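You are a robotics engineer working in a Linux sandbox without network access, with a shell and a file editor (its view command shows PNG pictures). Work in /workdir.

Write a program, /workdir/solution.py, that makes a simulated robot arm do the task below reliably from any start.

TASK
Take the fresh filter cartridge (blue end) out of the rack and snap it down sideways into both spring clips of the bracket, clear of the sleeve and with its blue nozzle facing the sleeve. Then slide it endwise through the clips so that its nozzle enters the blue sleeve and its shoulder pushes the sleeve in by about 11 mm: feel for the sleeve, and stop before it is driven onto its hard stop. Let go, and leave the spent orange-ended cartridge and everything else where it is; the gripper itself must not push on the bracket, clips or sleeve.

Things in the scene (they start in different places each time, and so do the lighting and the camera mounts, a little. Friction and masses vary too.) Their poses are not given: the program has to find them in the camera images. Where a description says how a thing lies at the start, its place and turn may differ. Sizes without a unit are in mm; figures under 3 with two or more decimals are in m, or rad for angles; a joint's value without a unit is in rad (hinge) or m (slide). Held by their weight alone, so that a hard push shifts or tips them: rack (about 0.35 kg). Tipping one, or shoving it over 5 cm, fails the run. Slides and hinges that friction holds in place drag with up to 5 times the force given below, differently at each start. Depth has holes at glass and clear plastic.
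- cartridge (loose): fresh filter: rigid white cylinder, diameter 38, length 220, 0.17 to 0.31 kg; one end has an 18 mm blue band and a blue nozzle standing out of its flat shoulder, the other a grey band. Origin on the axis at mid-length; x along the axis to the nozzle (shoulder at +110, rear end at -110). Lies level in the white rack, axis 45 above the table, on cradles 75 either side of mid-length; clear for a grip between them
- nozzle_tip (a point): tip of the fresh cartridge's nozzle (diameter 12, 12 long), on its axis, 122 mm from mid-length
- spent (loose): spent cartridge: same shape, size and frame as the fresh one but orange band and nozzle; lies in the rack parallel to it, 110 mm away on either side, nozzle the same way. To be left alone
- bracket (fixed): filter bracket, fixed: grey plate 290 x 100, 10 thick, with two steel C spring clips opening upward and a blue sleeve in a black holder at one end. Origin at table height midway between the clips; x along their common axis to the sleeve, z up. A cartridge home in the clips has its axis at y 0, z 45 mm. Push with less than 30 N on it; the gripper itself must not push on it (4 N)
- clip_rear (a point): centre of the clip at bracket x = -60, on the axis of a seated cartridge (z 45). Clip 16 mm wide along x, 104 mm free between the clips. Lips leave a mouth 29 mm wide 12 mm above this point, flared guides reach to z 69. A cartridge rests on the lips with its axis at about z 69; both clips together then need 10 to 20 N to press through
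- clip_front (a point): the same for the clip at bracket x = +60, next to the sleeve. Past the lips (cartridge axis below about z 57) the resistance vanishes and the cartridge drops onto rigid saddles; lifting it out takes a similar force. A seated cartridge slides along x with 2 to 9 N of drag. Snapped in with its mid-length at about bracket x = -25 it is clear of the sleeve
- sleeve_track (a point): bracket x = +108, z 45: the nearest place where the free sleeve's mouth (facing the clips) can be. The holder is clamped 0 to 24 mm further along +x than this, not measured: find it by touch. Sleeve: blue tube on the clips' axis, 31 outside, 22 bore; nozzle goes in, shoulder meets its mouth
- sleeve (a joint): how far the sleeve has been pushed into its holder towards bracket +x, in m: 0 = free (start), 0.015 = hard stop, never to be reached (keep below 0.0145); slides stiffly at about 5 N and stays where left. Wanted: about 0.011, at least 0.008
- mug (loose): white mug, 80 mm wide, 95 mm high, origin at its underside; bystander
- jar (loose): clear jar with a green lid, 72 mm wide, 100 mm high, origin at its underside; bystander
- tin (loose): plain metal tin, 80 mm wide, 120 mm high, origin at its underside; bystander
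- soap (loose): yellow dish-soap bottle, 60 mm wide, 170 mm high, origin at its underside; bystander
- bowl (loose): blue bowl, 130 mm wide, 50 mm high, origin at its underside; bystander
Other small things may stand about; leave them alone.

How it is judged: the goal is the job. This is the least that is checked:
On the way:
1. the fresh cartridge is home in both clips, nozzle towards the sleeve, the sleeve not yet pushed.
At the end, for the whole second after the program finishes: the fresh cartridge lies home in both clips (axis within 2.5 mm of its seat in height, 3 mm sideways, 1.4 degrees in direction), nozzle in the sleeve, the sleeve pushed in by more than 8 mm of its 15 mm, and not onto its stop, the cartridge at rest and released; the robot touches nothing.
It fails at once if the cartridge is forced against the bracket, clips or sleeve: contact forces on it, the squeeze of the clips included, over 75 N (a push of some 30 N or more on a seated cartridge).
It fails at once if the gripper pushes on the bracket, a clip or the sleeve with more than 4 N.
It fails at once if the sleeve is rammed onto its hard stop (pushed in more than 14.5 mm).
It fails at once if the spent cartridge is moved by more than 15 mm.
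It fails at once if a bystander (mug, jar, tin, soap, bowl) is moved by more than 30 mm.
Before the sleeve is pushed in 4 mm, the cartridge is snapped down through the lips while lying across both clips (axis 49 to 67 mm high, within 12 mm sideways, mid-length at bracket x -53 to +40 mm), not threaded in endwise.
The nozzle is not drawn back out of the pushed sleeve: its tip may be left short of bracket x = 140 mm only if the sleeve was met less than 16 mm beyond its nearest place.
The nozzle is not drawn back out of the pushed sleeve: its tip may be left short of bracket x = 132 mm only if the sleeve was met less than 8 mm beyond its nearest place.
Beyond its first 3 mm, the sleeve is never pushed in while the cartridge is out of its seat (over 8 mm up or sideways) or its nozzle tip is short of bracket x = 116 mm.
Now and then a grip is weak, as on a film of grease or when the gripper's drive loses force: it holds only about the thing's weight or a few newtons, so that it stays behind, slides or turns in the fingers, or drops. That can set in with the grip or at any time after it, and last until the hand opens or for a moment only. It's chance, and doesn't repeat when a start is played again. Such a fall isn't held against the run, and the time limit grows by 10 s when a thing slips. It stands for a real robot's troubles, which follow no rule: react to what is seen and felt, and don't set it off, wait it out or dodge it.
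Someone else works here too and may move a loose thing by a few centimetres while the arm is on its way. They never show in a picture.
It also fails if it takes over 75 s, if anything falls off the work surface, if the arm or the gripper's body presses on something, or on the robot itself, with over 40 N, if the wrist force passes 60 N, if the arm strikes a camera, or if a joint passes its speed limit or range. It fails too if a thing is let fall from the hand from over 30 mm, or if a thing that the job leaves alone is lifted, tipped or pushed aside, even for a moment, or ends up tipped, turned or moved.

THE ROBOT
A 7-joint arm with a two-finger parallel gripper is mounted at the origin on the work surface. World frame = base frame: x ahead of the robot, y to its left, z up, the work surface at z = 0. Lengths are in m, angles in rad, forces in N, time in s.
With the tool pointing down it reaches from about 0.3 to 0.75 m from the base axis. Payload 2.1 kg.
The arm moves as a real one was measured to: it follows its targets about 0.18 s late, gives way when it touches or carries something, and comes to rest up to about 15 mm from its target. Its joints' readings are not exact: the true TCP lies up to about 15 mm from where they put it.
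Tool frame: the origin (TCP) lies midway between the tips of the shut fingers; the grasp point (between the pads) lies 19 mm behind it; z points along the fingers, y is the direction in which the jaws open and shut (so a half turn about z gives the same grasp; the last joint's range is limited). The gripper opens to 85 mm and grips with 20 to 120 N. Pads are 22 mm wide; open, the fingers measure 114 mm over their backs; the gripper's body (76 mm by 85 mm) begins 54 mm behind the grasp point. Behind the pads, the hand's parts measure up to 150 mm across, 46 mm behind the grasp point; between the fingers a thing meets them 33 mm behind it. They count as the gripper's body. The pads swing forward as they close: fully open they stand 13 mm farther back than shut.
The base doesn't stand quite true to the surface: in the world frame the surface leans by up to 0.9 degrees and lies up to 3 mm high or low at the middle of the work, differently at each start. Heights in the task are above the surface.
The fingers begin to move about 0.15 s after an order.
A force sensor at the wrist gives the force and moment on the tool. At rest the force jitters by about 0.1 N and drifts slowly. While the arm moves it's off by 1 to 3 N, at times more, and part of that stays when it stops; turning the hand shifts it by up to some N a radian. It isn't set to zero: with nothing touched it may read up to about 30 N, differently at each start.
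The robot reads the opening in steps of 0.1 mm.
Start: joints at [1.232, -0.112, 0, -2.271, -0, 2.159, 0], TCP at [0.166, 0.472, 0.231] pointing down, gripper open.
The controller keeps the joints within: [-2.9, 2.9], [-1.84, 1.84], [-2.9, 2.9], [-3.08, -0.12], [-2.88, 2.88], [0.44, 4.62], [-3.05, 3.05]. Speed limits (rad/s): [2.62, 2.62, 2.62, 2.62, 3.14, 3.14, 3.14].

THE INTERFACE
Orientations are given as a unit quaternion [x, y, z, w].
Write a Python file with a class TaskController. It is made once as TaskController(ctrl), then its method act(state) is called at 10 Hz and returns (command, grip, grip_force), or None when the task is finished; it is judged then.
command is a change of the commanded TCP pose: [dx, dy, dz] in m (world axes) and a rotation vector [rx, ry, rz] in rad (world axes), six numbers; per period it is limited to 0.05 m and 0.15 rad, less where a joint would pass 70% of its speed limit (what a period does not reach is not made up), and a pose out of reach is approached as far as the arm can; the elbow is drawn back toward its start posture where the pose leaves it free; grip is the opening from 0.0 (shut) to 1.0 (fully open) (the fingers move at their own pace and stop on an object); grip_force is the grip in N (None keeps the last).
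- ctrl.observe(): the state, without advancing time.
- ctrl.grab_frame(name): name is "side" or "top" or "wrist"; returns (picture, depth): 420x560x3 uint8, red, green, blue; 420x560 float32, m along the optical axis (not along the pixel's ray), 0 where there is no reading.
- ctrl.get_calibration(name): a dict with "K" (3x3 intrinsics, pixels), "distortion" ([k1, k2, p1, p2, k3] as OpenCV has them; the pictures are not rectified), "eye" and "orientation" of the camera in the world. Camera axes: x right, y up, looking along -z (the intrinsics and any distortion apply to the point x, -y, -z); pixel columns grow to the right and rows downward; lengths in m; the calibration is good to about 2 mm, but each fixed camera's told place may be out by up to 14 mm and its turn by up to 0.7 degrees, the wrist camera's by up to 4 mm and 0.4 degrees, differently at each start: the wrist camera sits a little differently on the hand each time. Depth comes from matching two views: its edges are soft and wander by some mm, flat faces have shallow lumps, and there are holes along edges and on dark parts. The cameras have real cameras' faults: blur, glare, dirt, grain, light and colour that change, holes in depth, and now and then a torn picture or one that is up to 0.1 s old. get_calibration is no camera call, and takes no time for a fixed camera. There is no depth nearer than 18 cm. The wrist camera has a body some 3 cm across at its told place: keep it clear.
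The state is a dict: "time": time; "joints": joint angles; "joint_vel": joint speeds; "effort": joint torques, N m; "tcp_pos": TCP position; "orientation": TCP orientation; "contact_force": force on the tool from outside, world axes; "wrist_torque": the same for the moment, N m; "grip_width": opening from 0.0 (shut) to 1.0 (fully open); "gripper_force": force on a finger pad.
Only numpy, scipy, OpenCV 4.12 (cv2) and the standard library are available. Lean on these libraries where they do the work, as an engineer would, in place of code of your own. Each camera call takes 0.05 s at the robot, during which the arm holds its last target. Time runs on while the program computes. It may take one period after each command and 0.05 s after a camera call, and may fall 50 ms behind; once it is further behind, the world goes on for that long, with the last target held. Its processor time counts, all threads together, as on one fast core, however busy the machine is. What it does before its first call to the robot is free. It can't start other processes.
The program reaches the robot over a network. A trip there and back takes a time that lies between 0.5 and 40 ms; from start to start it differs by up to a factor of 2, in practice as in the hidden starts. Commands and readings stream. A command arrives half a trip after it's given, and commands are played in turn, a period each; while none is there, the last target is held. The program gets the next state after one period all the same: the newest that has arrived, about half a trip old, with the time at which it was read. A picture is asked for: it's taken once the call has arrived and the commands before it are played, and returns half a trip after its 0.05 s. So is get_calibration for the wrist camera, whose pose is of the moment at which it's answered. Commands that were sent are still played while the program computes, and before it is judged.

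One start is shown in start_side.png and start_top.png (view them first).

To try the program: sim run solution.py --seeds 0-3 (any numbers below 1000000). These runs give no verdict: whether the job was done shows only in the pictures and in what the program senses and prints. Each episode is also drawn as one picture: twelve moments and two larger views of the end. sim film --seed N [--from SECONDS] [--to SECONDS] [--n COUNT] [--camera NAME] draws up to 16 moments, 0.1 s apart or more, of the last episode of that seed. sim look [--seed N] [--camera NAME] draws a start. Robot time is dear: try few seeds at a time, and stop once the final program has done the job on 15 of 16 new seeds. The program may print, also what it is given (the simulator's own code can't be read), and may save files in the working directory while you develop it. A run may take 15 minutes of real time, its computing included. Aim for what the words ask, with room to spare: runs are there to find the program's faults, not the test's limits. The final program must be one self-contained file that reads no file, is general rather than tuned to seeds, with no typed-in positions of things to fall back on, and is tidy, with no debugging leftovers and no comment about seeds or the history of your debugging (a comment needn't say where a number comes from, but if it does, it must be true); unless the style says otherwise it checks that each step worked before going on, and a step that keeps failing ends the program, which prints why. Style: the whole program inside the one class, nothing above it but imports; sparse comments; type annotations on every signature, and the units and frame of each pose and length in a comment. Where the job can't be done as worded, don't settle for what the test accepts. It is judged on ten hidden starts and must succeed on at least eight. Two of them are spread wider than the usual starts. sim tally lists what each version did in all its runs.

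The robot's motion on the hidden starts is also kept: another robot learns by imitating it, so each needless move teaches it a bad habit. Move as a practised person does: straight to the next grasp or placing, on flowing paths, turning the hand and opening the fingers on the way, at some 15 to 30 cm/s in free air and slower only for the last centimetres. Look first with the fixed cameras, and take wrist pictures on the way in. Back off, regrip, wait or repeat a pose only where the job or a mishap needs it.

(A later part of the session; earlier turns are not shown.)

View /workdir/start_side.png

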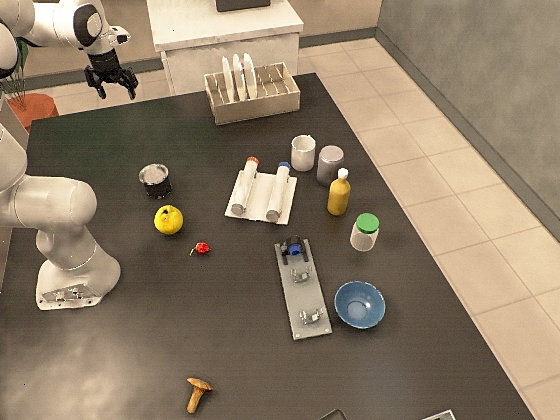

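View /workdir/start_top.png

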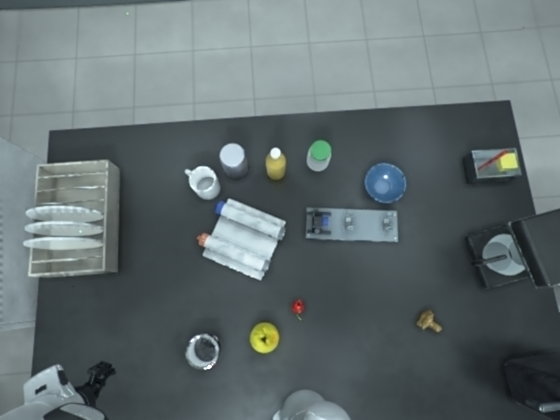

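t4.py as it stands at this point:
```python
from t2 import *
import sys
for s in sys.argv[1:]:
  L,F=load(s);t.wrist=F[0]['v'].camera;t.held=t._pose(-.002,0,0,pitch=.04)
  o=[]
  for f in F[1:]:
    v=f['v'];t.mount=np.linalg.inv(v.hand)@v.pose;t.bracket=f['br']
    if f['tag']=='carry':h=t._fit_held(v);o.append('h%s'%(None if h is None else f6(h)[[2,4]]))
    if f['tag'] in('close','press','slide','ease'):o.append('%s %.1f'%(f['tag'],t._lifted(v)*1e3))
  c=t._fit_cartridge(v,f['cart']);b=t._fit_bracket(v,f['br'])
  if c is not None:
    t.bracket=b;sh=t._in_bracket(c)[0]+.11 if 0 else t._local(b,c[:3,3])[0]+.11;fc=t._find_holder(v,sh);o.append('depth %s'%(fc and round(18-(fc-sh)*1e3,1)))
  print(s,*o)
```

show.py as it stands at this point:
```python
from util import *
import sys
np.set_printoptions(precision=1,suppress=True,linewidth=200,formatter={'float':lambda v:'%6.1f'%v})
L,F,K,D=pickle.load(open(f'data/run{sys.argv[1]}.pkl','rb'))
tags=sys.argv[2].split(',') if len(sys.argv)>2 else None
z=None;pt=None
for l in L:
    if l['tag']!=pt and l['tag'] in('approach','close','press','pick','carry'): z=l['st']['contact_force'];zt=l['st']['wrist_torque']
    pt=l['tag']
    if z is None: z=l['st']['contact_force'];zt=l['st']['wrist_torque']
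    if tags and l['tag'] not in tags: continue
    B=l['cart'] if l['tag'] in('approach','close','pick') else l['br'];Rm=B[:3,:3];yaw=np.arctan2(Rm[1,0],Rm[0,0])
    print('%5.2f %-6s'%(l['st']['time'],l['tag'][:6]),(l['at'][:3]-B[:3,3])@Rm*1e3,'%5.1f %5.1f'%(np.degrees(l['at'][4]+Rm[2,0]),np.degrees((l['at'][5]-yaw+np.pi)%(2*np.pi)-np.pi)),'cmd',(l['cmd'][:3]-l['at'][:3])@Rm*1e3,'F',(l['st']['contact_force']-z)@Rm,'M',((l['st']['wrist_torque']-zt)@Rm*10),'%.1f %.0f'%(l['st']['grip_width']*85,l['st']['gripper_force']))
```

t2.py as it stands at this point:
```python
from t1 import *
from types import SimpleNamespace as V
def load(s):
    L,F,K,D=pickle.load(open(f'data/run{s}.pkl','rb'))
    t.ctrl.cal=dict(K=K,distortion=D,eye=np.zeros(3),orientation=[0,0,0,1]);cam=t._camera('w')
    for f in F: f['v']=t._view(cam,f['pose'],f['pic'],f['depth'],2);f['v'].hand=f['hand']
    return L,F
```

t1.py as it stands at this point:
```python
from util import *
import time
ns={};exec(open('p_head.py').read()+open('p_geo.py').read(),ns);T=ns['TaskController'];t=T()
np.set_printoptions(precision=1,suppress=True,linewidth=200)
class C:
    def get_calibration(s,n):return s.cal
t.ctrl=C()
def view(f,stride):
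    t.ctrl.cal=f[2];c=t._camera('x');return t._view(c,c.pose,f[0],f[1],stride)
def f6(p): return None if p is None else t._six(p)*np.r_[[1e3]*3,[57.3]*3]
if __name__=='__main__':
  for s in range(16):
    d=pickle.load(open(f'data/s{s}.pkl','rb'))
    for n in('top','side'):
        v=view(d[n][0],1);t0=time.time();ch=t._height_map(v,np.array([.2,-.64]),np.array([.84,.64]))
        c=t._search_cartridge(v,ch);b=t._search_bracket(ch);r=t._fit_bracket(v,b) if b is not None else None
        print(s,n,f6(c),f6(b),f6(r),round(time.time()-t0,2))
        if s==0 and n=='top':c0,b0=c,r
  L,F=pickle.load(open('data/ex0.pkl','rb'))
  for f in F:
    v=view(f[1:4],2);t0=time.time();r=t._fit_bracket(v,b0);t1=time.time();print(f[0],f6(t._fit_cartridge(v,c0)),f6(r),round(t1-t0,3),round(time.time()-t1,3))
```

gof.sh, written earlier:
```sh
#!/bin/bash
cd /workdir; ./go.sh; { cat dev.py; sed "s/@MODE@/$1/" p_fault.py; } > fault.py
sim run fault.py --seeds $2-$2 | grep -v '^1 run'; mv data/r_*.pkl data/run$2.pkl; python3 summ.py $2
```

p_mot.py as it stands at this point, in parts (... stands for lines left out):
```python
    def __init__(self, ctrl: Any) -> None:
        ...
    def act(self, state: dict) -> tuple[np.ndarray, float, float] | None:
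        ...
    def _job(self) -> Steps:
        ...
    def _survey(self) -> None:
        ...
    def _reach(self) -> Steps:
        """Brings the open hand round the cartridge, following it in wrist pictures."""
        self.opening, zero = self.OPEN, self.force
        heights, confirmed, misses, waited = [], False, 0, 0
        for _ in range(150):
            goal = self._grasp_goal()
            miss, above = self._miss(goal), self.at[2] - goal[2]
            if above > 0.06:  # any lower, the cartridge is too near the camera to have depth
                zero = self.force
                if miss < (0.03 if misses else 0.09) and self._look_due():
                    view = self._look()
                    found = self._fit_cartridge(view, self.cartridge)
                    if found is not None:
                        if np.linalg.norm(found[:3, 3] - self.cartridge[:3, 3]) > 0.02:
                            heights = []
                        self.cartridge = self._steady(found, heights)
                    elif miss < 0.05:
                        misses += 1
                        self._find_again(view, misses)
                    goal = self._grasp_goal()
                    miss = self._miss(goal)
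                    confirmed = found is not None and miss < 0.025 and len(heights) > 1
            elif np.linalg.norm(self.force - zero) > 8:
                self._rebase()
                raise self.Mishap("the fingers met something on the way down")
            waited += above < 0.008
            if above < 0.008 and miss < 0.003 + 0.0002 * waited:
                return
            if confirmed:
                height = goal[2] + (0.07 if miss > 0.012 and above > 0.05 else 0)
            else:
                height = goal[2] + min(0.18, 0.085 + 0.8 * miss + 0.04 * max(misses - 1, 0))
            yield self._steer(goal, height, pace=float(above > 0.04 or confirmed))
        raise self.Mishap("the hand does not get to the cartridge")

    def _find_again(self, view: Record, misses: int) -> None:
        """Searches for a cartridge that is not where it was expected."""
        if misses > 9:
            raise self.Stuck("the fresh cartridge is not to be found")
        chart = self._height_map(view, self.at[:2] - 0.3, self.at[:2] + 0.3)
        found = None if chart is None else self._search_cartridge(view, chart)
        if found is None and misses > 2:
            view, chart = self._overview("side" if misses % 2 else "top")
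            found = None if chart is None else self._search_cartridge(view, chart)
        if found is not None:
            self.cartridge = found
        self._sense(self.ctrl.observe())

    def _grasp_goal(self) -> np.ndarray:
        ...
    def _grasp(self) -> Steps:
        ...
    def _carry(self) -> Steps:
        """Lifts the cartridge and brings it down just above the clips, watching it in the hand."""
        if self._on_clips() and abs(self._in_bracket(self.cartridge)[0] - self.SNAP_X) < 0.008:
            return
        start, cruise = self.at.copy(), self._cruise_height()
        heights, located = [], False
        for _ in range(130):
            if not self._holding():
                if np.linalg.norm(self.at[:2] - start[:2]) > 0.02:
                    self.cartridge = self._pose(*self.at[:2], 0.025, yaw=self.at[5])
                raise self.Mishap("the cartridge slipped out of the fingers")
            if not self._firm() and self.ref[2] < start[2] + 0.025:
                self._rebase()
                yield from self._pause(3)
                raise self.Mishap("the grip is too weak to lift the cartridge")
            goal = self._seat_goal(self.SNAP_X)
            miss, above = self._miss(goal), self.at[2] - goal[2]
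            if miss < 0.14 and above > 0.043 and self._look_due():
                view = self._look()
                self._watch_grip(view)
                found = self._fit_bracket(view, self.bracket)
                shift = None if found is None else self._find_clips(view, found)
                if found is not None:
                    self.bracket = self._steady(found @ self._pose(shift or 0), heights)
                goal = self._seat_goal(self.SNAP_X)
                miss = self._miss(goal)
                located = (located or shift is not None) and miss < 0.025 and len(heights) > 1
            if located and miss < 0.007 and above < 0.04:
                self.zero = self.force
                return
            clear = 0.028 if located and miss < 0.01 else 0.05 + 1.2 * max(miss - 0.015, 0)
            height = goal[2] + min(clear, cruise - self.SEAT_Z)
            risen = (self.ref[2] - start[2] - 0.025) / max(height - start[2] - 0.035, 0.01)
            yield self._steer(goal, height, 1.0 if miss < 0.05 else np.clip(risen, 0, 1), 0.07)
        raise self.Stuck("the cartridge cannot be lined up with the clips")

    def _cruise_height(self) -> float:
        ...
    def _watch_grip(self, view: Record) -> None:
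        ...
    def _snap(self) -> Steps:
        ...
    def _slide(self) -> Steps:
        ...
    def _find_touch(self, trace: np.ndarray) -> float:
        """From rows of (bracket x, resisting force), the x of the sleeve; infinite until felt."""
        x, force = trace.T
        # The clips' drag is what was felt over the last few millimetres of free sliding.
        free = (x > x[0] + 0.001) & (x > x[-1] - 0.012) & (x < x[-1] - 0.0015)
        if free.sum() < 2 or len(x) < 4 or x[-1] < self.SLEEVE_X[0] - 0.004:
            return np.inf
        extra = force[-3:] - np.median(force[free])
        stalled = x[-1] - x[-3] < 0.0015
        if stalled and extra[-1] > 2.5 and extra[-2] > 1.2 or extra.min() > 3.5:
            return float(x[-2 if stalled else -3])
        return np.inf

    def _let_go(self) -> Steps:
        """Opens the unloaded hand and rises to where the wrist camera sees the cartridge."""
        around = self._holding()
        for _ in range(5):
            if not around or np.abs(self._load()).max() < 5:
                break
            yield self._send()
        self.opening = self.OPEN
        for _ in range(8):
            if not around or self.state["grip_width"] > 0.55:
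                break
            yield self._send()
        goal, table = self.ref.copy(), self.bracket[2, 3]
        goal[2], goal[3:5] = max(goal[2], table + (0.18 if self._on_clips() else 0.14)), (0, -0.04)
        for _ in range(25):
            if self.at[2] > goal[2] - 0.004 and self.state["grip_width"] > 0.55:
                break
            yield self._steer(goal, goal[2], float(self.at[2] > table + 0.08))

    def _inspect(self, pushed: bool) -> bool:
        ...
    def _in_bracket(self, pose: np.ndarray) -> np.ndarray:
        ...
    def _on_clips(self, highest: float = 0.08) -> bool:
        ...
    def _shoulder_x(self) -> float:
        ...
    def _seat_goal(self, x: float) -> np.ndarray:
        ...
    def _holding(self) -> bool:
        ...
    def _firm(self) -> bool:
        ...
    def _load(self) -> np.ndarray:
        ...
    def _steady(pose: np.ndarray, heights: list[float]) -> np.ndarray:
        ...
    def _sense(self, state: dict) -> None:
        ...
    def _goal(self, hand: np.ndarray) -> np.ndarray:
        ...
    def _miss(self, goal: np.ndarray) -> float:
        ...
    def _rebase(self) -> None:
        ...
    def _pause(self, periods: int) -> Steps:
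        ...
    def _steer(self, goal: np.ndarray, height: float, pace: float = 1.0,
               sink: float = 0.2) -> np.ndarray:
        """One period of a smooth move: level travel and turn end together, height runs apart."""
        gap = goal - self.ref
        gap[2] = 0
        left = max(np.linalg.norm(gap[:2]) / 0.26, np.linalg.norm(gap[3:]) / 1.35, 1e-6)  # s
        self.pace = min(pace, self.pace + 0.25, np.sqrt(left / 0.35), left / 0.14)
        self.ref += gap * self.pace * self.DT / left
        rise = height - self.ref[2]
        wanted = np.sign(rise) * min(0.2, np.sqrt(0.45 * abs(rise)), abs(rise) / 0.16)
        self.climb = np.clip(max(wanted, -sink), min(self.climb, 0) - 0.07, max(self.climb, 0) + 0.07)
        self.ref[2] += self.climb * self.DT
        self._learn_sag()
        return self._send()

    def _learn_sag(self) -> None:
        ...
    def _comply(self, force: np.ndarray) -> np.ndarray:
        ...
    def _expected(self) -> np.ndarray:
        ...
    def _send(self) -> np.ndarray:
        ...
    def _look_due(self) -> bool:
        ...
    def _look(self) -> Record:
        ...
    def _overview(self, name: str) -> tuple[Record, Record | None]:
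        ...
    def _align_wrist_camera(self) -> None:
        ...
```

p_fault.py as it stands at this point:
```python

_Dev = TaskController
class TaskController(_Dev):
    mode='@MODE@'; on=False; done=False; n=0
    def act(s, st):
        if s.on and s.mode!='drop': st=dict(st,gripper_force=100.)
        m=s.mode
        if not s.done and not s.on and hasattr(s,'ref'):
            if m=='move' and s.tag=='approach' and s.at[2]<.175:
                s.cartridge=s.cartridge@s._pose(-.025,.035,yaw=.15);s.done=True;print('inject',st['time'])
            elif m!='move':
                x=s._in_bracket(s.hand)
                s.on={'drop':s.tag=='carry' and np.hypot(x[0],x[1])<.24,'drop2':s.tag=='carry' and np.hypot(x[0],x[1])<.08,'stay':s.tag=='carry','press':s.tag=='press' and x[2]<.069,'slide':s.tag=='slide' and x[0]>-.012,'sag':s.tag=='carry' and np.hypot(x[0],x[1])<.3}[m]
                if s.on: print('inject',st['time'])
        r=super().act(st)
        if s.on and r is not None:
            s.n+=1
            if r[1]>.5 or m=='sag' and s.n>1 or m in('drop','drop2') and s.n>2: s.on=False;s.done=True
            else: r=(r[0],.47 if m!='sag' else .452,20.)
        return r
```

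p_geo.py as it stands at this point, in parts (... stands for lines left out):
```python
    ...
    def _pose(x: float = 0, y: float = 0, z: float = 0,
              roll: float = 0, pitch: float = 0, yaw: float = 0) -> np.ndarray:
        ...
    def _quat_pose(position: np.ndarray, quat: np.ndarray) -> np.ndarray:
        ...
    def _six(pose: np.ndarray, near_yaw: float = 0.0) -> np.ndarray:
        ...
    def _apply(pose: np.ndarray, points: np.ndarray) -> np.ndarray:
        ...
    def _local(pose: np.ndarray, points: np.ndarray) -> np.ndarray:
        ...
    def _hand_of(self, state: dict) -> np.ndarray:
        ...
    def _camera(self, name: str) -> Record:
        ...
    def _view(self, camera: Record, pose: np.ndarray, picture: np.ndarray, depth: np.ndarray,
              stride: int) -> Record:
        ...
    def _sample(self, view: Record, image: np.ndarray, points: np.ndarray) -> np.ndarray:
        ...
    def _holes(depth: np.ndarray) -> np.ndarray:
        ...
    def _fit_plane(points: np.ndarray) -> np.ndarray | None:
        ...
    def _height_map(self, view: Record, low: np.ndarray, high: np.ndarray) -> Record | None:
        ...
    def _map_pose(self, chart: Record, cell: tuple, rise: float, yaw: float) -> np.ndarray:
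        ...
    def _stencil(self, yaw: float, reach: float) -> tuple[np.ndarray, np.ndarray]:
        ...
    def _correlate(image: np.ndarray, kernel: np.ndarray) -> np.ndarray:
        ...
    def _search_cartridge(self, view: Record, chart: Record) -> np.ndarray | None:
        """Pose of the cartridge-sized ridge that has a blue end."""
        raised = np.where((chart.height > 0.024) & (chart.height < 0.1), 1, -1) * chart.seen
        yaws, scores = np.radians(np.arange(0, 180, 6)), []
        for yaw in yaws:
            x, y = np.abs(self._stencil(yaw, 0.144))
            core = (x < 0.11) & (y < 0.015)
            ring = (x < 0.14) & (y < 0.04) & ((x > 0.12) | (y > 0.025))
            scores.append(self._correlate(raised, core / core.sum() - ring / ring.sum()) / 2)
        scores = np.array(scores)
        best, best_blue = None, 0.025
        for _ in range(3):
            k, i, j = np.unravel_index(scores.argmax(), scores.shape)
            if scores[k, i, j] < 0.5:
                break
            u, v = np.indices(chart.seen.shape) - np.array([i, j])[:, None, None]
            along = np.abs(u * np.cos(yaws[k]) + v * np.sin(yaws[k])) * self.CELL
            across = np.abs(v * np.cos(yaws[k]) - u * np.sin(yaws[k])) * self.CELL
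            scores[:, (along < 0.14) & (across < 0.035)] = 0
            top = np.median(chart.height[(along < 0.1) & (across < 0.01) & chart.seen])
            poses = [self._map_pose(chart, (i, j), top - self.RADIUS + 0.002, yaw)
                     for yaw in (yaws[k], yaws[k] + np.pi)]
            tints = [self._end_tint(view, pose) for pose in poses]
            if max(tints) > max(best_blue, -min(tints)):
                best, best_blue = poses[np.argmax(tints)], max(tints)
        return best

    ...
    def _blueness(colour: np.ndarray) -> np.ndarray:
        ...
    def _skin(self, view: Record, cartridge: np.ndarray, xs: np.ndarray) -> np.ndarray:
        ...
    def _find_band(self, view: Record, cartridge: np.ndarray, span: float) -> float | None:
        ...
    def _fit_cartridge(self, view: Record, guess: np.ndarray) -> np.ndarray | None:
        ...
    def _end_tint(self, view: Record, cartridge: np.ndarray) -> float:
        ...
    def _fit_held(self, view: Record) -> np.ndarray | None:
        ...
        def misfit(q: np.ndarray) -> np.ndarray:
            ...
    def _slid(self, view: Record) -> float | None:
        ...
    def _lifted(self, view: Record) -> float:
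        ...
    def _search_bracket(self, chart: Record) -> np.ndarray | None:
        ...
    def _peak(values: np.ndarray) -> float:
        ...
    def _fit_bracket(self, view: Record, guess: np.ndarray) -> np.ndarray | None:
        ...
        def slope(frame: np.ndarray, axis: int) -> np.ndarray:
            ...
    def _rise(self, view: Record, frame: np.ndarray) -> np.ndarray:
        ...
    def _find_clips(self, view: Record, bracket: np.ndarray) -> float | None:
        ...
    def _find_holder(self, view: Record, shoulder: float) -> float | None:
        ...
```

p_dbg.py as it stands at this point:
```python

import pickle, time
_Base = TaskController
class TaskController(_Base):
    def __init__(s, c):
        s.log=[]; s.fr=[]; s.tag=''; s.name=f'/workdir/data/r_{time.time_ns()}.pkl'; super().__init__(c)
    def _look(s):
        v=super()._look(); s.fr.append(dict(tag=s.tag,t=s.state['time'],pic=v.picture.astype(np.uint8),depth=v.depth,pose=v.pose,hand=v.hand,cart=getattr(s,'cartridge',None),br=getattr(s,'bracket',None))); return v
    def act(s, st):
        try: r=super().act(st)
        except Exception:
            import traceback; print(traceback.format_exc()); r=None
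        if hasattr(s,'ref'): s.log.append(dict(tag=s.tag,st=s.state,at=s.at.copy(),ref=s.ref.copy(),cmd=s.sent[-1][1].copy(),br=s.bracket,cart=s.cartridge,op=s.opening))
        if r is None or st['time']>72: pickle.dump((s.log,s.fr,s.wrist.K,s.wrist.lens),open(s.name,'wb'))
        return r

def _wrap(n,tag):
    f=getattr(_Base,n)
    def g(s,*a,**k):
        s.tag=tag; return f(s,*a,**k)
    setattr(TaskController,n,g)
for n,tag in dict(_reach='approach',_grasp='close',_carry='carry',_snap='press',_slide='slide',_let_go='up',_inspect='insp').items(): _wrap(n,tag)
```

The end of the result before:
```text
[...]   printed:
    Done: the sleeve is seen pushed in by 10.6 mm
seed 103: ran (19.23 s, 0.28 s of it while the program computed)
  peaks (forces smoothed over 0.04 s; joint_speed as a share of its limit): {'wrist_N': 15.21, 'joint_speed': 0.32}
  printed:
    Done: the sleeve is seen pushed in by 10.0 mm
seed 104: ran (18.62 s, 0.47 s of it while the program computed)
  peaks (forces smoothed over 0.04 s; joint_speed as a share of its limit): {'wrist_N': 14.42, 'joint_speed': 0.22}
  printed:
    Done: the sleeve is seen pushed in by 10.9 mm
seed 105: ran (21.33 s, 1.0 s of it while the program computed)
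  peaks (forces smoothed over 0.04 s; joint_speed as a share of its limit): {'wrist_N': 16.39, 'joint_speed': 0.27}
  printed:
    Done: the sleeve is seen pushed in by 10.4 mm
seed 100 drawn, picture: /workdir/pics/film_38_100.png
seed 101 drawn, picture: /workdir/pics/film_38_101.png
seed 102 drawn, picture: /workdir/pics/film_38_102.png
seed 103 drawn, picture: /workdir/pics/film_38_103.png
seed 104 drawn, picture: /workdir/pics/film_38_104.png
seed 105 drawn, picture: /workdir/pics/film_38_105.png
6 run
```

```bash
cd /workdir; python3 - <<'E'
s=open('p_mot.py').read()
a="        self.climb = np.clip(max(wanted, -sink), min(self.climb, 0) - 0.07, max(self.climb, 0) + 0.07)\n"
assert a in s
s=s.replace(a,"        wanted = max(wanted, -sink)\n        self.climb = np.clip(wanted, min(self.climb, 0) - 0.07, max(self.climb, 0) + 0.07)\n")
open('p_mot.py','w').write(s)
s=open('p_fault.py').read()
s=s.replace("if s.on and s.mode!='drop': st=dict(st,gripper_force=100.)","if s.on and s.mode not in('drop','stay'): st=dict(st,gripper_force=100.)")
s=s.replace("'stay':s.tag=='carry'","'stay':s.tag=='close' and st['gripper_force']>50").replace(".47 if m!='sag' else .452",".47 if m!='sag' else .46").replace("m=='sag' and s.n>1","m=='sag' and s.n>2")
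open('p_fault.py','w').write(s)
E
./gof.sh stay 15; ./gof.sh sag 16; python3 t4.py 16; python3 -c "
import cv2,numpy as np,glob
T=[cv2.imread(f)[675:,150:500] for f in sorted(glob.glob('pics/film_38_*.png'))]
cv2.imwrite('m.png',np.vstack([np.hstack(T[:3]),np.hstack(T[3:])]))"
```

View /workdir/m.png

```text
seed 15: stopped at 0.00 s: the program stopped with an error, or used up its computing time (0.0 s)
  peaks (forces smoothed over 0.04 s; joint_speed as a share of its limit): {'wrist_N': 0.0, 'joint_speed': 0.0}
  printed:
    Traceback (most recent call last):
      File "/workdir/fault.py", line 920, in act
        x=s._in_bracket(s.hand)
                        ^^^^^^
    AttributeError: 'TaskController' object has no attribute 'hand'
seed 16: stopped at 0.00 s: the program stopped with an error, or used up its computing time (0.0 s)
  peaks (forces smoothed over 0.04 s; joint_speed as a share of its limit): {'wrist_N': 0.0, 'joint_speed': 0.0}
  printed:
    Traceback (most recent call last):
      File "/workdir/fault.py", line 920, in act
        x=s._in_bracket(s.hand)
                        ^^^^^^
    AttributeError: 'TaskController' object has no attribute 'hand'
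mv: cannot stat 'data/r_*.pkl': No such file or directory
Traceback (most recent call last):
  File "/workdir/summ.py", line 4, in <module>
    L,F,K,D=pickle.load(open(f'data/run{s}.pkl','rb'));o=[]
                        ~~~~^^^^^^^^^^^^^^^^^^^^^^^^^
FileNotFoundError: [Errno 2] No such file or directory: 'data/run15.pkl'
mv: cannot stat 'data/r_*.pkl': No such file or directory
Traceback (most recent call last):
  File "/workdir/summ.py", line 4, in <module>
    L,F,K,D=pickle.load(open(f'data/run{s}.pkl','rb'));o=[]
                        ~~~~^^^^^^^^^^^^^^^^^^^^^^^^^
FileNotFoundError: [Errno 2] No such file or directory: 'data/run16.pkl'
Traceback (most recent call last):
  File "/workdir/t4.py", line 4, in <module>
    L,F=load(s);t.wrist=F[0]['v'].camera;t.held=t._pose(-.002,0,0,pitch=.04)
        ~~~~^^^
  File "/workdir/t2.py", line 4, in load
    L,F,K,D=pickle.load(open(f'data/run{s}.pkl','rb'))
                        ~~~~^^^^^^^^^^^^^^^^^^^^^^^^^
FileNotFoundError: [Errno 2] No such file or directory: 'data/run16.pkl'
```

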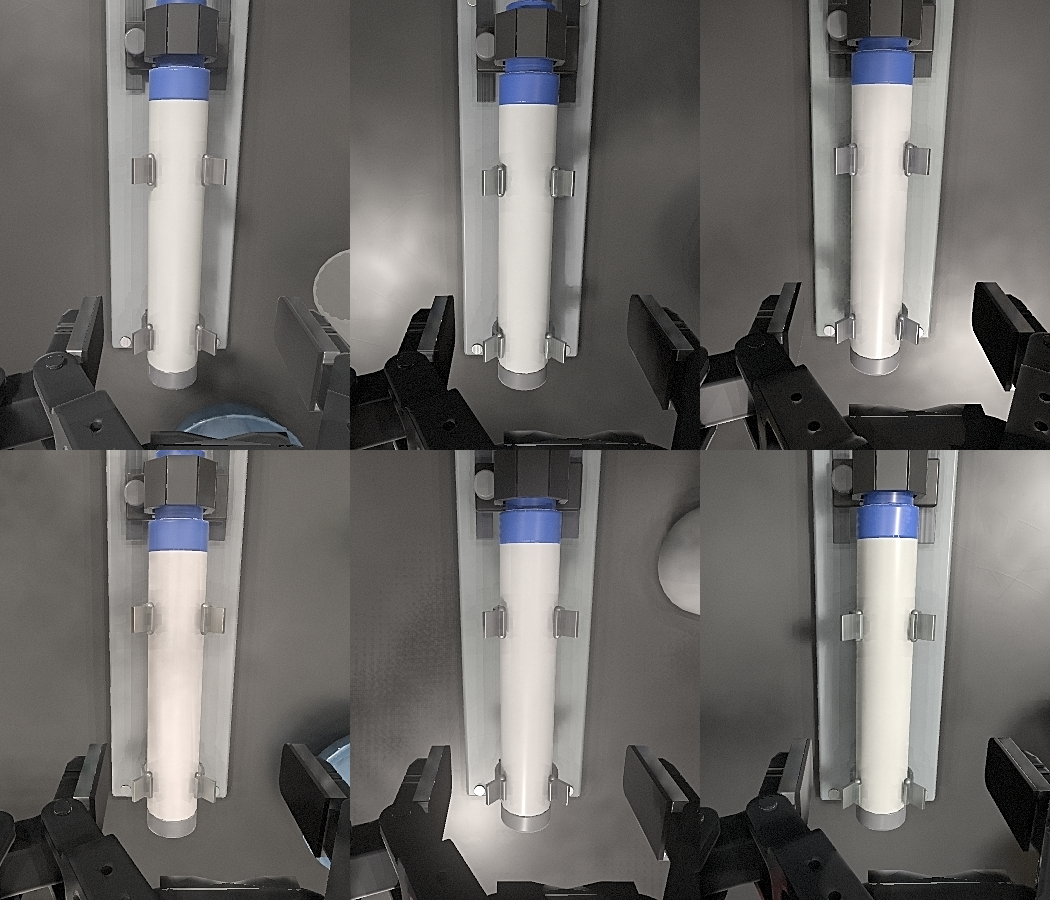

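```bash
cd /workdir; sed -i "s/hasattr(s,'ref')/s.sent/" p_fault.py p_dbg.py; ./gof.sh stay 15; ./gof.sh sag 101; python3 t4.py 101; python3 show.py 101 slide | cut -c1-104 | tail -26
```

```text
seed 15: ran (35.12 s, 1.06 s of it while the program computed)
  peaks (forces smoothed over 0.04 s; joint_speed as a share of its limit): {'wrist_N': 16.82, 'joint_speed': 0.28}
  printed:
    inject 7.0833
    12.1 s: the grip slipped; the cartridge is laid on the clips for a new one
    Done: the sleeve is seen pushed in by 10.4 mm
seed 15 drawn, picture: /workdir/pics/film_41_15.png
15 j7max 2.29 approach@0.7 | close@6.6 y-0.4 z1.4 F0 | carry@7.2 | press@11.5 y0 -4.4 x-23..-23 z68.4 Fz0 | up@12.1 xmax-23.2 F2 | approach@13.9 | close@19.9 y-0.1 z0.2 F1 | carry@20.5 | press@24.7 y0 -3.4 x-25..-21 z45.0 Fz18 | slide@28.0 x18.1 drag5.2 F17.0 | up@32.2 xmax19.5 F4 | insp@33.8
seed 101: ran (13.21 s, 1.49 s of it while the program computed)
  peaks (forces smoothed over 0.04 s; joint_speed as a share of its limit): {'wrist_N': 6.75, 'joint_speed': 0.29}
  printed:
    inject 6.3083
    6.8 s: the cartridge slipped out of the fingers
    Giving up at 11.9 s: the fresh cartridge is not to be found
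seed 101 drawn, picture: /workdir/pics/film_42_101.png
101 j7max 1.95 approach@0.5 | close@4.5 y-1.2 z2.7 F1 | carry@5.0 | up@6.8 xmax0.0 F1 | approach@7.4
101 close -4.4
```

View /workdir/pics/film_42_101.png

```bash
cd /workdir; cp data/run101.pkl data/run901.pkl; python3 show.py 15 close,carry | cut -c1-140 | head -12; python3 -c "
from t2 import *
L,F=load(101);T=[]
for f in [f for f in F if f['t']>7][:9]:
    a=f['pic'][...,::-1].copy();cv2.putText(a,'%s %.1f'%(f['tag'],f['t']),(5,20),0,.7,(0,0,255),2);T.append(cv2.resize(a,None,fx=.8,fy=.8));print(f['t'],f6(f['hand']),f6(f['cart']))
cv2.imwrite('m.png',np.vstack([np.hstack(T[i:i+3]) for i in (0,3,6)]))"
```

View /workdir/m.png

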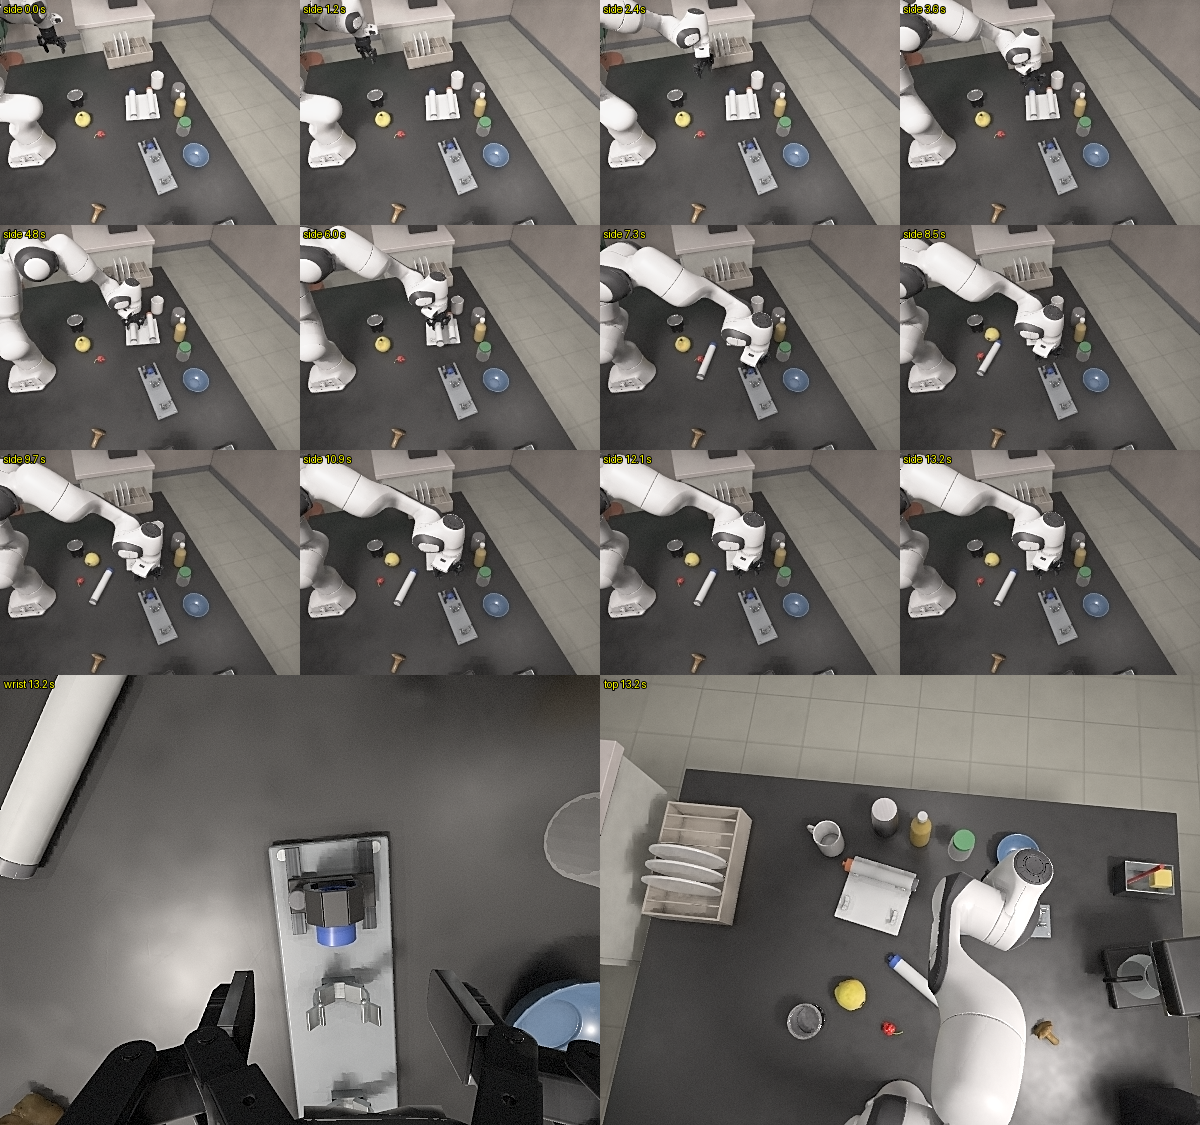

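```text
 6.58 close  [   4.7    2.6    0.1]  -2.6  -0.1 cmd [  -5.7   -5.1    0.9] F [   0.0    0.0    0.0] M [   0.0    0.0    0.0] 68.0 0
 6.68 close  [   4.7    2.2    0.1]  -2.7  -0.2 cmd [  -6.5   -5.1    1.4] F [   0.1    0.1    0.0] M [  -0.0   -0.0   -0.1] 68.0 0
 6.78 close  [   4.7    1.4    0.3]  -2.8  -0.2 cmd [  -7.1   -4.5    1.5] F [   0.4    0.1   -0.2] M [  -0.1    0.3    0.1] 67.5 0
 6.88 close  [   4.4    0.3    0.8]  -2.8  -0.1 cmd [  -7.3   -3.3    1.2] F [   0.2    0.2    0.2] M [  -0.1    0.1   -0.1] 53.7 0
 6.98 close  [   3.7   -0.4    1.4]  -2.7   0.2 cmd [  -6.9   -2.4    0.7] F [   0.2   -0.1    0.0] M [  -0.0   -0.0    0.0] 38.8 0
 7.17 carry  [-613.5   -5.8   45.2]  -1.1  13.1 cmd [  -5.0   -3.3    7.1] F [   0.0    0.0    0.0] M [   0.0    0.0    0.0] 35.3 100
 7.28 carry  [-613.8   -5.8   45.2]  -1.1  13.3 cmd [  -4.6   -3.2   21.1] F [   0.1    0.1    0.1] M [   0.2   -0.1    0.1] 35.3 100
 7.38 carry  [-614.0   -6.0   45.3]  -1.0  13.4 cmd [  -4.1   -2.8   39.7] F [  -0.2    0.7   -1.7] M [   0.6    0.6    1.6] 36.0 69
 7.47 carry  [-615.2   -7.1   47.4]  -0.8  13.6 cmd [   3.9   -0.8   54.0] F [   0.0    1.5   -0.9] M [   2.6    1.0    1.3] 40.0 1
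 7.58 carry  [-616.2   -8.1   55.0]  -0.8  13.7 cmd [  17.3    1.0   60.4] F [  -0.4    1.6   -1.9] M [   2.5    1.4    1.5] 40.0 0
 7.67 carry  [-616.0   -9.2   69.2]  -0.8  13.6 cmd [  34.4    3.4   58.4] F [  -1.3    1.2   -0.9] M [   0.8    1.6    1.6] 40.0 0
 7.78 carry  [-611.8  -11.5   87.8]  -0.9  13.3 cmd [  52.7    7.7   49.2] F [  -1.1    0.7    0.3] M [   0.7    1.7    1.5] 40.0 0
7.3917 [ 547.5 -209.1  138.     0.3   -2.    90.9] [ 533.7 -157.9   25.     0.     0.    88.9]
7.7667 [ 551.7 -203.5  142.5    0.2   -2.5   91.3] [ 533.7 -157.9   25.     0.     0.    88.9]
8.15 [ 546.4 -168.9  153.6    0.2   -3.6   89.9] [ 533.7 -157.9   25.     0.     0.    88.9]
8.5333 [ 533.7 -157.2  136.2    0.1   -3.4   88.7] [ 533.7 -157.9   25.     0.     0.    88.9]
8.9083 [ 530.  -154.5  128.8   -0.1   -2.5   88.7] [ 533.7 -157.9   25.     0.     0.    88.9]
9.275 [ 532.7 -154.5  144.    -0.9   -2.    88.8] [ 533.7 -157.9   25.     0.     0.    88.9]
9.7833 [ 532.6 -153.8  161.3   -0.6   -2.2   88.9] [ 533.7 -157.9   25.     0.     0.    88.9]
10.25 [ 533.2 -154.5  175.5   -0.3   -2.3   88.9] [ 533.7 -157.9   25.     0.     0.    88.9]
10.6583 [ 533.4 -155.4  187.5   -0.1   -2.3   88.9] [ 533.7 -157.9   25.     0.     0.    88.9]
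```

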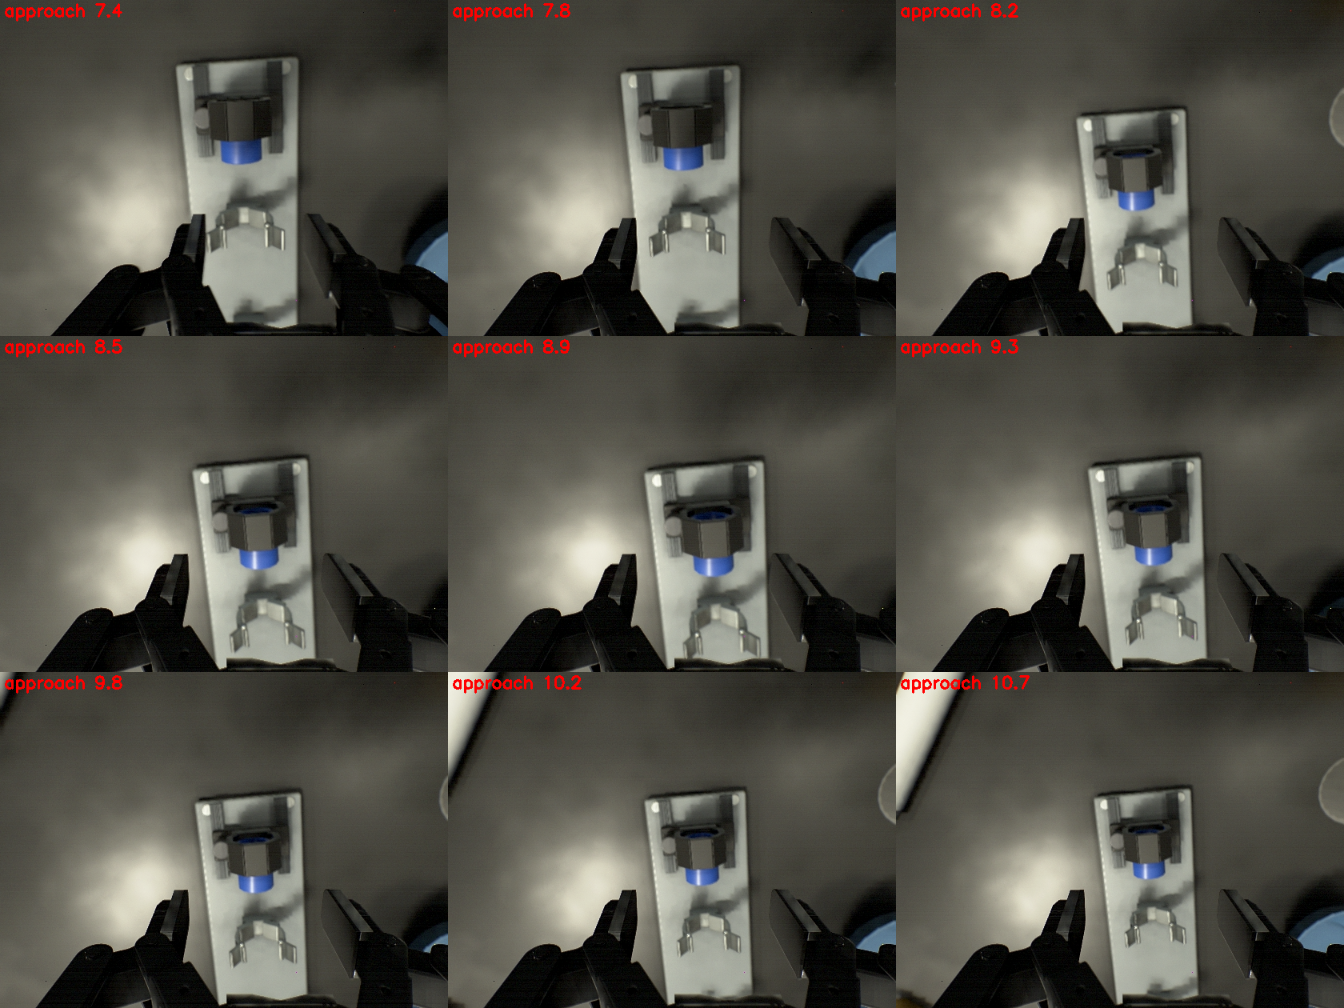

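```bash
cd /workdir; python3 - <<'E'
def rep(a,b):
    global s
    assert a in s,a
    s=s.replace(a,b)
s=open('p_geo.py').read()
rep("chart.height > 0.024","chart.height > 0.019")
rep("scores[k, i, j] < 0.5:","(score := scores[k, i, j]) < 0.35:")
rep("for _ in range(3):\n            k, i, j","for _ in range(5):\n            k, i, j")
rep("best, best_blue = None, 0.025","best, best_merit = None, 0.0")
rep('''            if max(tints) > max(best_blue, -min(tints)):
                best, best_blue = poses[np.argmax(tints)], max(tints)
''','''            merit = min(max(tints), 0.1) * score ** 2
            if max(tints) > max(0.025, -min(tints)) and merit > best_merit:
                best, best_merit = poses[np.argmax(tints)], merit
''')
open('p_geo.py','w').write(s)
s=open('p_mot.py').read()
rep("misses > 9","misses > 20");rep("found is None and misses > 2","found is None and misses > 1")
rep('''"side" if misses % 2 else "top"''','''"top" if misses % 2 else "side"''')
rep("min(0.18, 0.085 + 0.8 * miss + 0.04 * max(misses - 1, 0))","min(0.18, 0.085 + 0.8 * miss + 0.04 * max(lost - 1, 0))")
rep("heights, confirmed, misses, waited = [], False, 0, 0","heights, confirmed, lost, waited = [], False, 0, 0")
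rep("0.03 if misses else 0.09","0.03 if lost else 0.09")
rep('''                        self.cartridge = self._steady(found, heights)
                    elif''','''                        self.cartridge, lost = self._steady(found, heights), 0
                    elif''')
rep('''                        misses += 1
                        self._find_again(view, misses)''','''                        lost += 1
                        self._find_again(view, lost)''')
rep("self.ref[2] < start[2] + 0.025:\n                self._rebase()\n                yield from self._pause(3)","self.at[2] < start[2] + 0.005:\n                self._rebase()\n                yield from self._pause(5)")
rep("return float(x[-2 if stalled else -3])","return float(x[-1 if stalled else -3])")
open('p_mot.py','w').write(s)
s=open('p_dbg.py').read()
rep("    def act(s, st):","""    def _overview(s,n):
        v,c=super()._overview(n)
        if s.sent: pickle.dump((n,v.picture,v.depth,s.ctrl.get_calibration(n)),open(f'/workdir/data/ov_{n}_{s.now:.0f}.pkl','wb'))
        return v,c
    def act(s, st):""")
open('p_dbg.py','w').write(s)
E
export OMP_NUM_THREADS=1; python3 t1.py | head -32 | cut -c1-55 | paste - -; ./gof.sh sag 101;  python3 show.py 101 slide | cut -c1-104 | tail -24; ls data/ov*
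```

```text
0 top [566.  -90.   48.3   0.    0.   96. ] [514.  274.	0 side [550.  -74.   36.2   0.    0.   96. ] [494.  282
1 top [382.  358.   42.5   0.    0.   96. ] [ 478.  -15	1 side [390. 330.  39.   0.   0.  96.] [ 490.  -170.   
2 top [ 518.  -226.    44.3    0.     0.    72. ] [542.	2 side [ 518. -206.   42.    0.    0.   72.] [542.  210
3 top [602.  170.   50.8   0.    0.   84. ] [ 566.  -33	3 side [606. 170.  34.   0.   0.  84.] [ 562.  -318.   
4 top [ 422. -278.   35.    0.    0.   54.] [590. 118. 	4 side [ 426.  -270.    42.9    0.     0.    54. ] [590
5 top [542.  318.   46.8   0.    0.   78. ] [ 466.  -29	5 side [534.  318.   53.8   0.    0.   78. ] [ 466.  -2
6 top [566.  -98.   46.8   0.    0.   72. ] [434.  266.	6 side [574.  -90.   51.5   0.    0.   72. ] [446.  278
7 top [566.  286.   48.8   0.    0.  120. ] [ 450.  -16	7 side [562.  294.   26.9   0.    0.  120. ] [ 446.  -1
8 top [ 558.  -234.    51.9    0.     0.    96. ] [446.	8 side [ 554.  -230.    38.6    0.     0.    96. ] [438
9 top [598.  266.   43.3   0.    0.  102. ] [ 478.  -26	9 side [574. 274.  31.   0.   0. 102.] [ 458.  -250.   
10 top [ 434.  -278.    49.8    0.     0.   108. ] [510	10 side [ 434.  -254.    53.6    0.     0.   108. ] [50
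11 top [ 506. -126.   45.    0.    0.   78.] [446.  270	11 side [ 522.  -114.    49.2    0.     0.    72. ] [46
12 top [566.  314.   43.2   0.    0.   78. ] [ 506.  -1	12 side [546.  306.   44.8   0.    0.   78. ] [ 498.  -
13 top [510.  274.   59.4   0.    0.   84. ] [ 530.  -1	13 side [490.  262.   51.3   0.    0.   84. ] [ 514.  -
14 top [618.  194.   36.2   0.    0.  102. ] [ 602.  -2	14 side [614.  162.   38.1   0.    0.  102. ] [ 598.  -
15 top [ 418.  -354.    40.7    0.     0.    84. ] [602	15 side [ 414.  -334.    29.8    0.     0.    84. ] [59
seed 101: ran (28.07 s, 0.99 s of it while the program computed)
  peaks (forces smoothed over 0.04 s; joint_speed as a share of its limit): {'wrist_N': 17.15, 'joint_speed': 0.66}
  printed:
    inject 6.4667
    7.0 s: the cartridge slipped out of the fingers
    Done: the sleeve is seen pushed in by 9.7 mm
seed 101 drawn, picture: /workdir/pics/film_43_101.png
101 j7max 2.18 approach@0.7 | close@4.7 y-1.2 z2.7 F0 | carry@5.2 | up@7.0 xmax0.0 F2 | approach@7.5 | close@14.2 y-0.0 z1.9 F1 | carry@14.7 | press@18.5 y0 0.8 x-32..-28 z46.5 Fz17 | slide@20.7 x20.2 drag0.5 F13.0 | up@24.8 xmax23.5 F13 | insp@26.7
22.31 slide  [   3.4   -0.9   47.7]  -2.5  -0.2 cmd [   4.9   -2.8  -22.0] F [  -2.0   -0.2    0.2] M [ 
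22.41 slide  [   5.3   -1.0   47.7]  -2.5  -0.2 cmd [   5.0   -2.9  -22.1] F [  -2.5   -0.2   -0.2] M [ 
22.51 slide  [   7.2   -1.0   47.8]  -2.5  -0.2 cmd [   5.1   -2.8  -22.0] F [  -2.3    0.2    0.4] M [ 
22.61 slide  [   8.8   -1.1   47.8]  -2.4  -0.2 cmd [   5.5   -2.9  -22.7] F [  -4.2   -0.4   -1.5] M [ 
22.71 slide  [   8.8   -1.0   47.9]  -2.3  -0.2 cmd [   7.5   -3.1  -22.9] F [  -4.3   -0.5   -0.5] M [ 
22.81 slide  [   8.9   -1.1   47.8]  -2.2  -0.2 cmd [   9.4   -3.3  -23.0] F [  -5.2   -0.6   -0.2] M [ 
22.91 slide  [   9.0   -1.1   47.9]  -2.0  -0.2 cmd [  11.4   -3.4  -23.2] F [  -6.0   -0.5   -0.4] M [ 
23.01 slide  [   9.0   -1.1   47.9]  -1.9  -0.2 cmd [  13.3   -3.6  -23.3] F [  -6.7   -0.4   -0.4] M [ 
23.11 slide  [   9.1   -1.1   47.9]  -1.8  -0.2 cmd [  15.3   -3.8  -23.6] F [  -7.5   -0.4   -0.6] M [ 
23.21 slide  [   9.2   -1.1   47.9]  -1.7  -0.2 cmd [  17.2   -3.8  -23.9] F [  -8.2   -0.1   -0.9] M [ 
23.31 slide  [   9.3   -1.2   47.9]  -1.5  -0.2 cmd [  19.1   -3.8  -24.3] F [  -9.2   -0.1   -0.8] M [ 
23.41 slide  [   9.3   -1.2   48.0]  -1.4  -0.2 cmd [  21.0   -3.8  -24.5] F [ -10.0   -0.0   -0.6] M [ 
23.51 slide  [   9.4   -1.2   48.0]  -1.3  -0.2 cmd [  23.0   -3.9  -24.8] F [ -10.9   -0.2   -0.6] M [ 
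23.61 slide  [   9.5   -1.2   48.0]  -1.1  -0.3 cmd [  24.9   -3.9  -25.1] F [ -11.5   -0.2   -0.6] M [ 
23.71 slide  [   9.5   -1.2   48.0]  -1.0  -0.3 cmd [  26.8   -4.0  -25.2] F [ -12.4   -0.2   -0.3] M [ 
23.81 slide  [   9.6   -1.2   48.1]  -0.9  -0.3 cmd [  28.8   -4.1  -25.5] F [ -13.3   -0.1   -0.6] M [ 
23.91 slide  [   9.7   -1.2   48.0]  -0.8  -0.3 cmd [  30.6   -4.1  -25.7] F [ -14.0   -0.0   -0.7] M [ 
24.01 slide  [   9.9   -1.3   48.1]  -0.7  -0.3 cmd [  32.4   -4.1  -26.0] F [ -14.2   -0.1   -0.4] M [ 
24.11 slide  [  11.0   -1.3   48.2]  -0.6  -0.3 cmd [  33.4   -4.0  -26.0] F [ -14.4    0.1    0.2] M [ 
24.21 slide  [  12.7   -1.4   48.2]  -0.6  -0.3 cmd [  33.6   -3.6  -25.9] F [ -14.2    0.7    0.2] M [ 
24.31 slide  [  14.7   -1.4   48.2]  -0.6  -0.3 cmd [  32.6   -3.4  -25.9] F [ -14.2    0.4    0.1] M [ 
24.41 slide  [  16.9   -1.5   48.3]  -0.6  -0.3 cmd [  30.8   -3.3  -26.0] F [ -14.1    0.1   -0.2] M [ 
24.51 slide  [  18.8   -1.6   48.3]  -0.6  -0.3 cmd [  29.3   -3.3  -26.1] F [ -13.9   -0.0   -0.0] M [ 
24.61 slide  [  20.2   -1.6   48.3]  -0.6  -0.3 cmd [   0.0    0.0    0.0] F [ -13.9   -0.4   -0.1] M [ 
data/ov_side_9.pkl
data/ov_top_9.pkl
```

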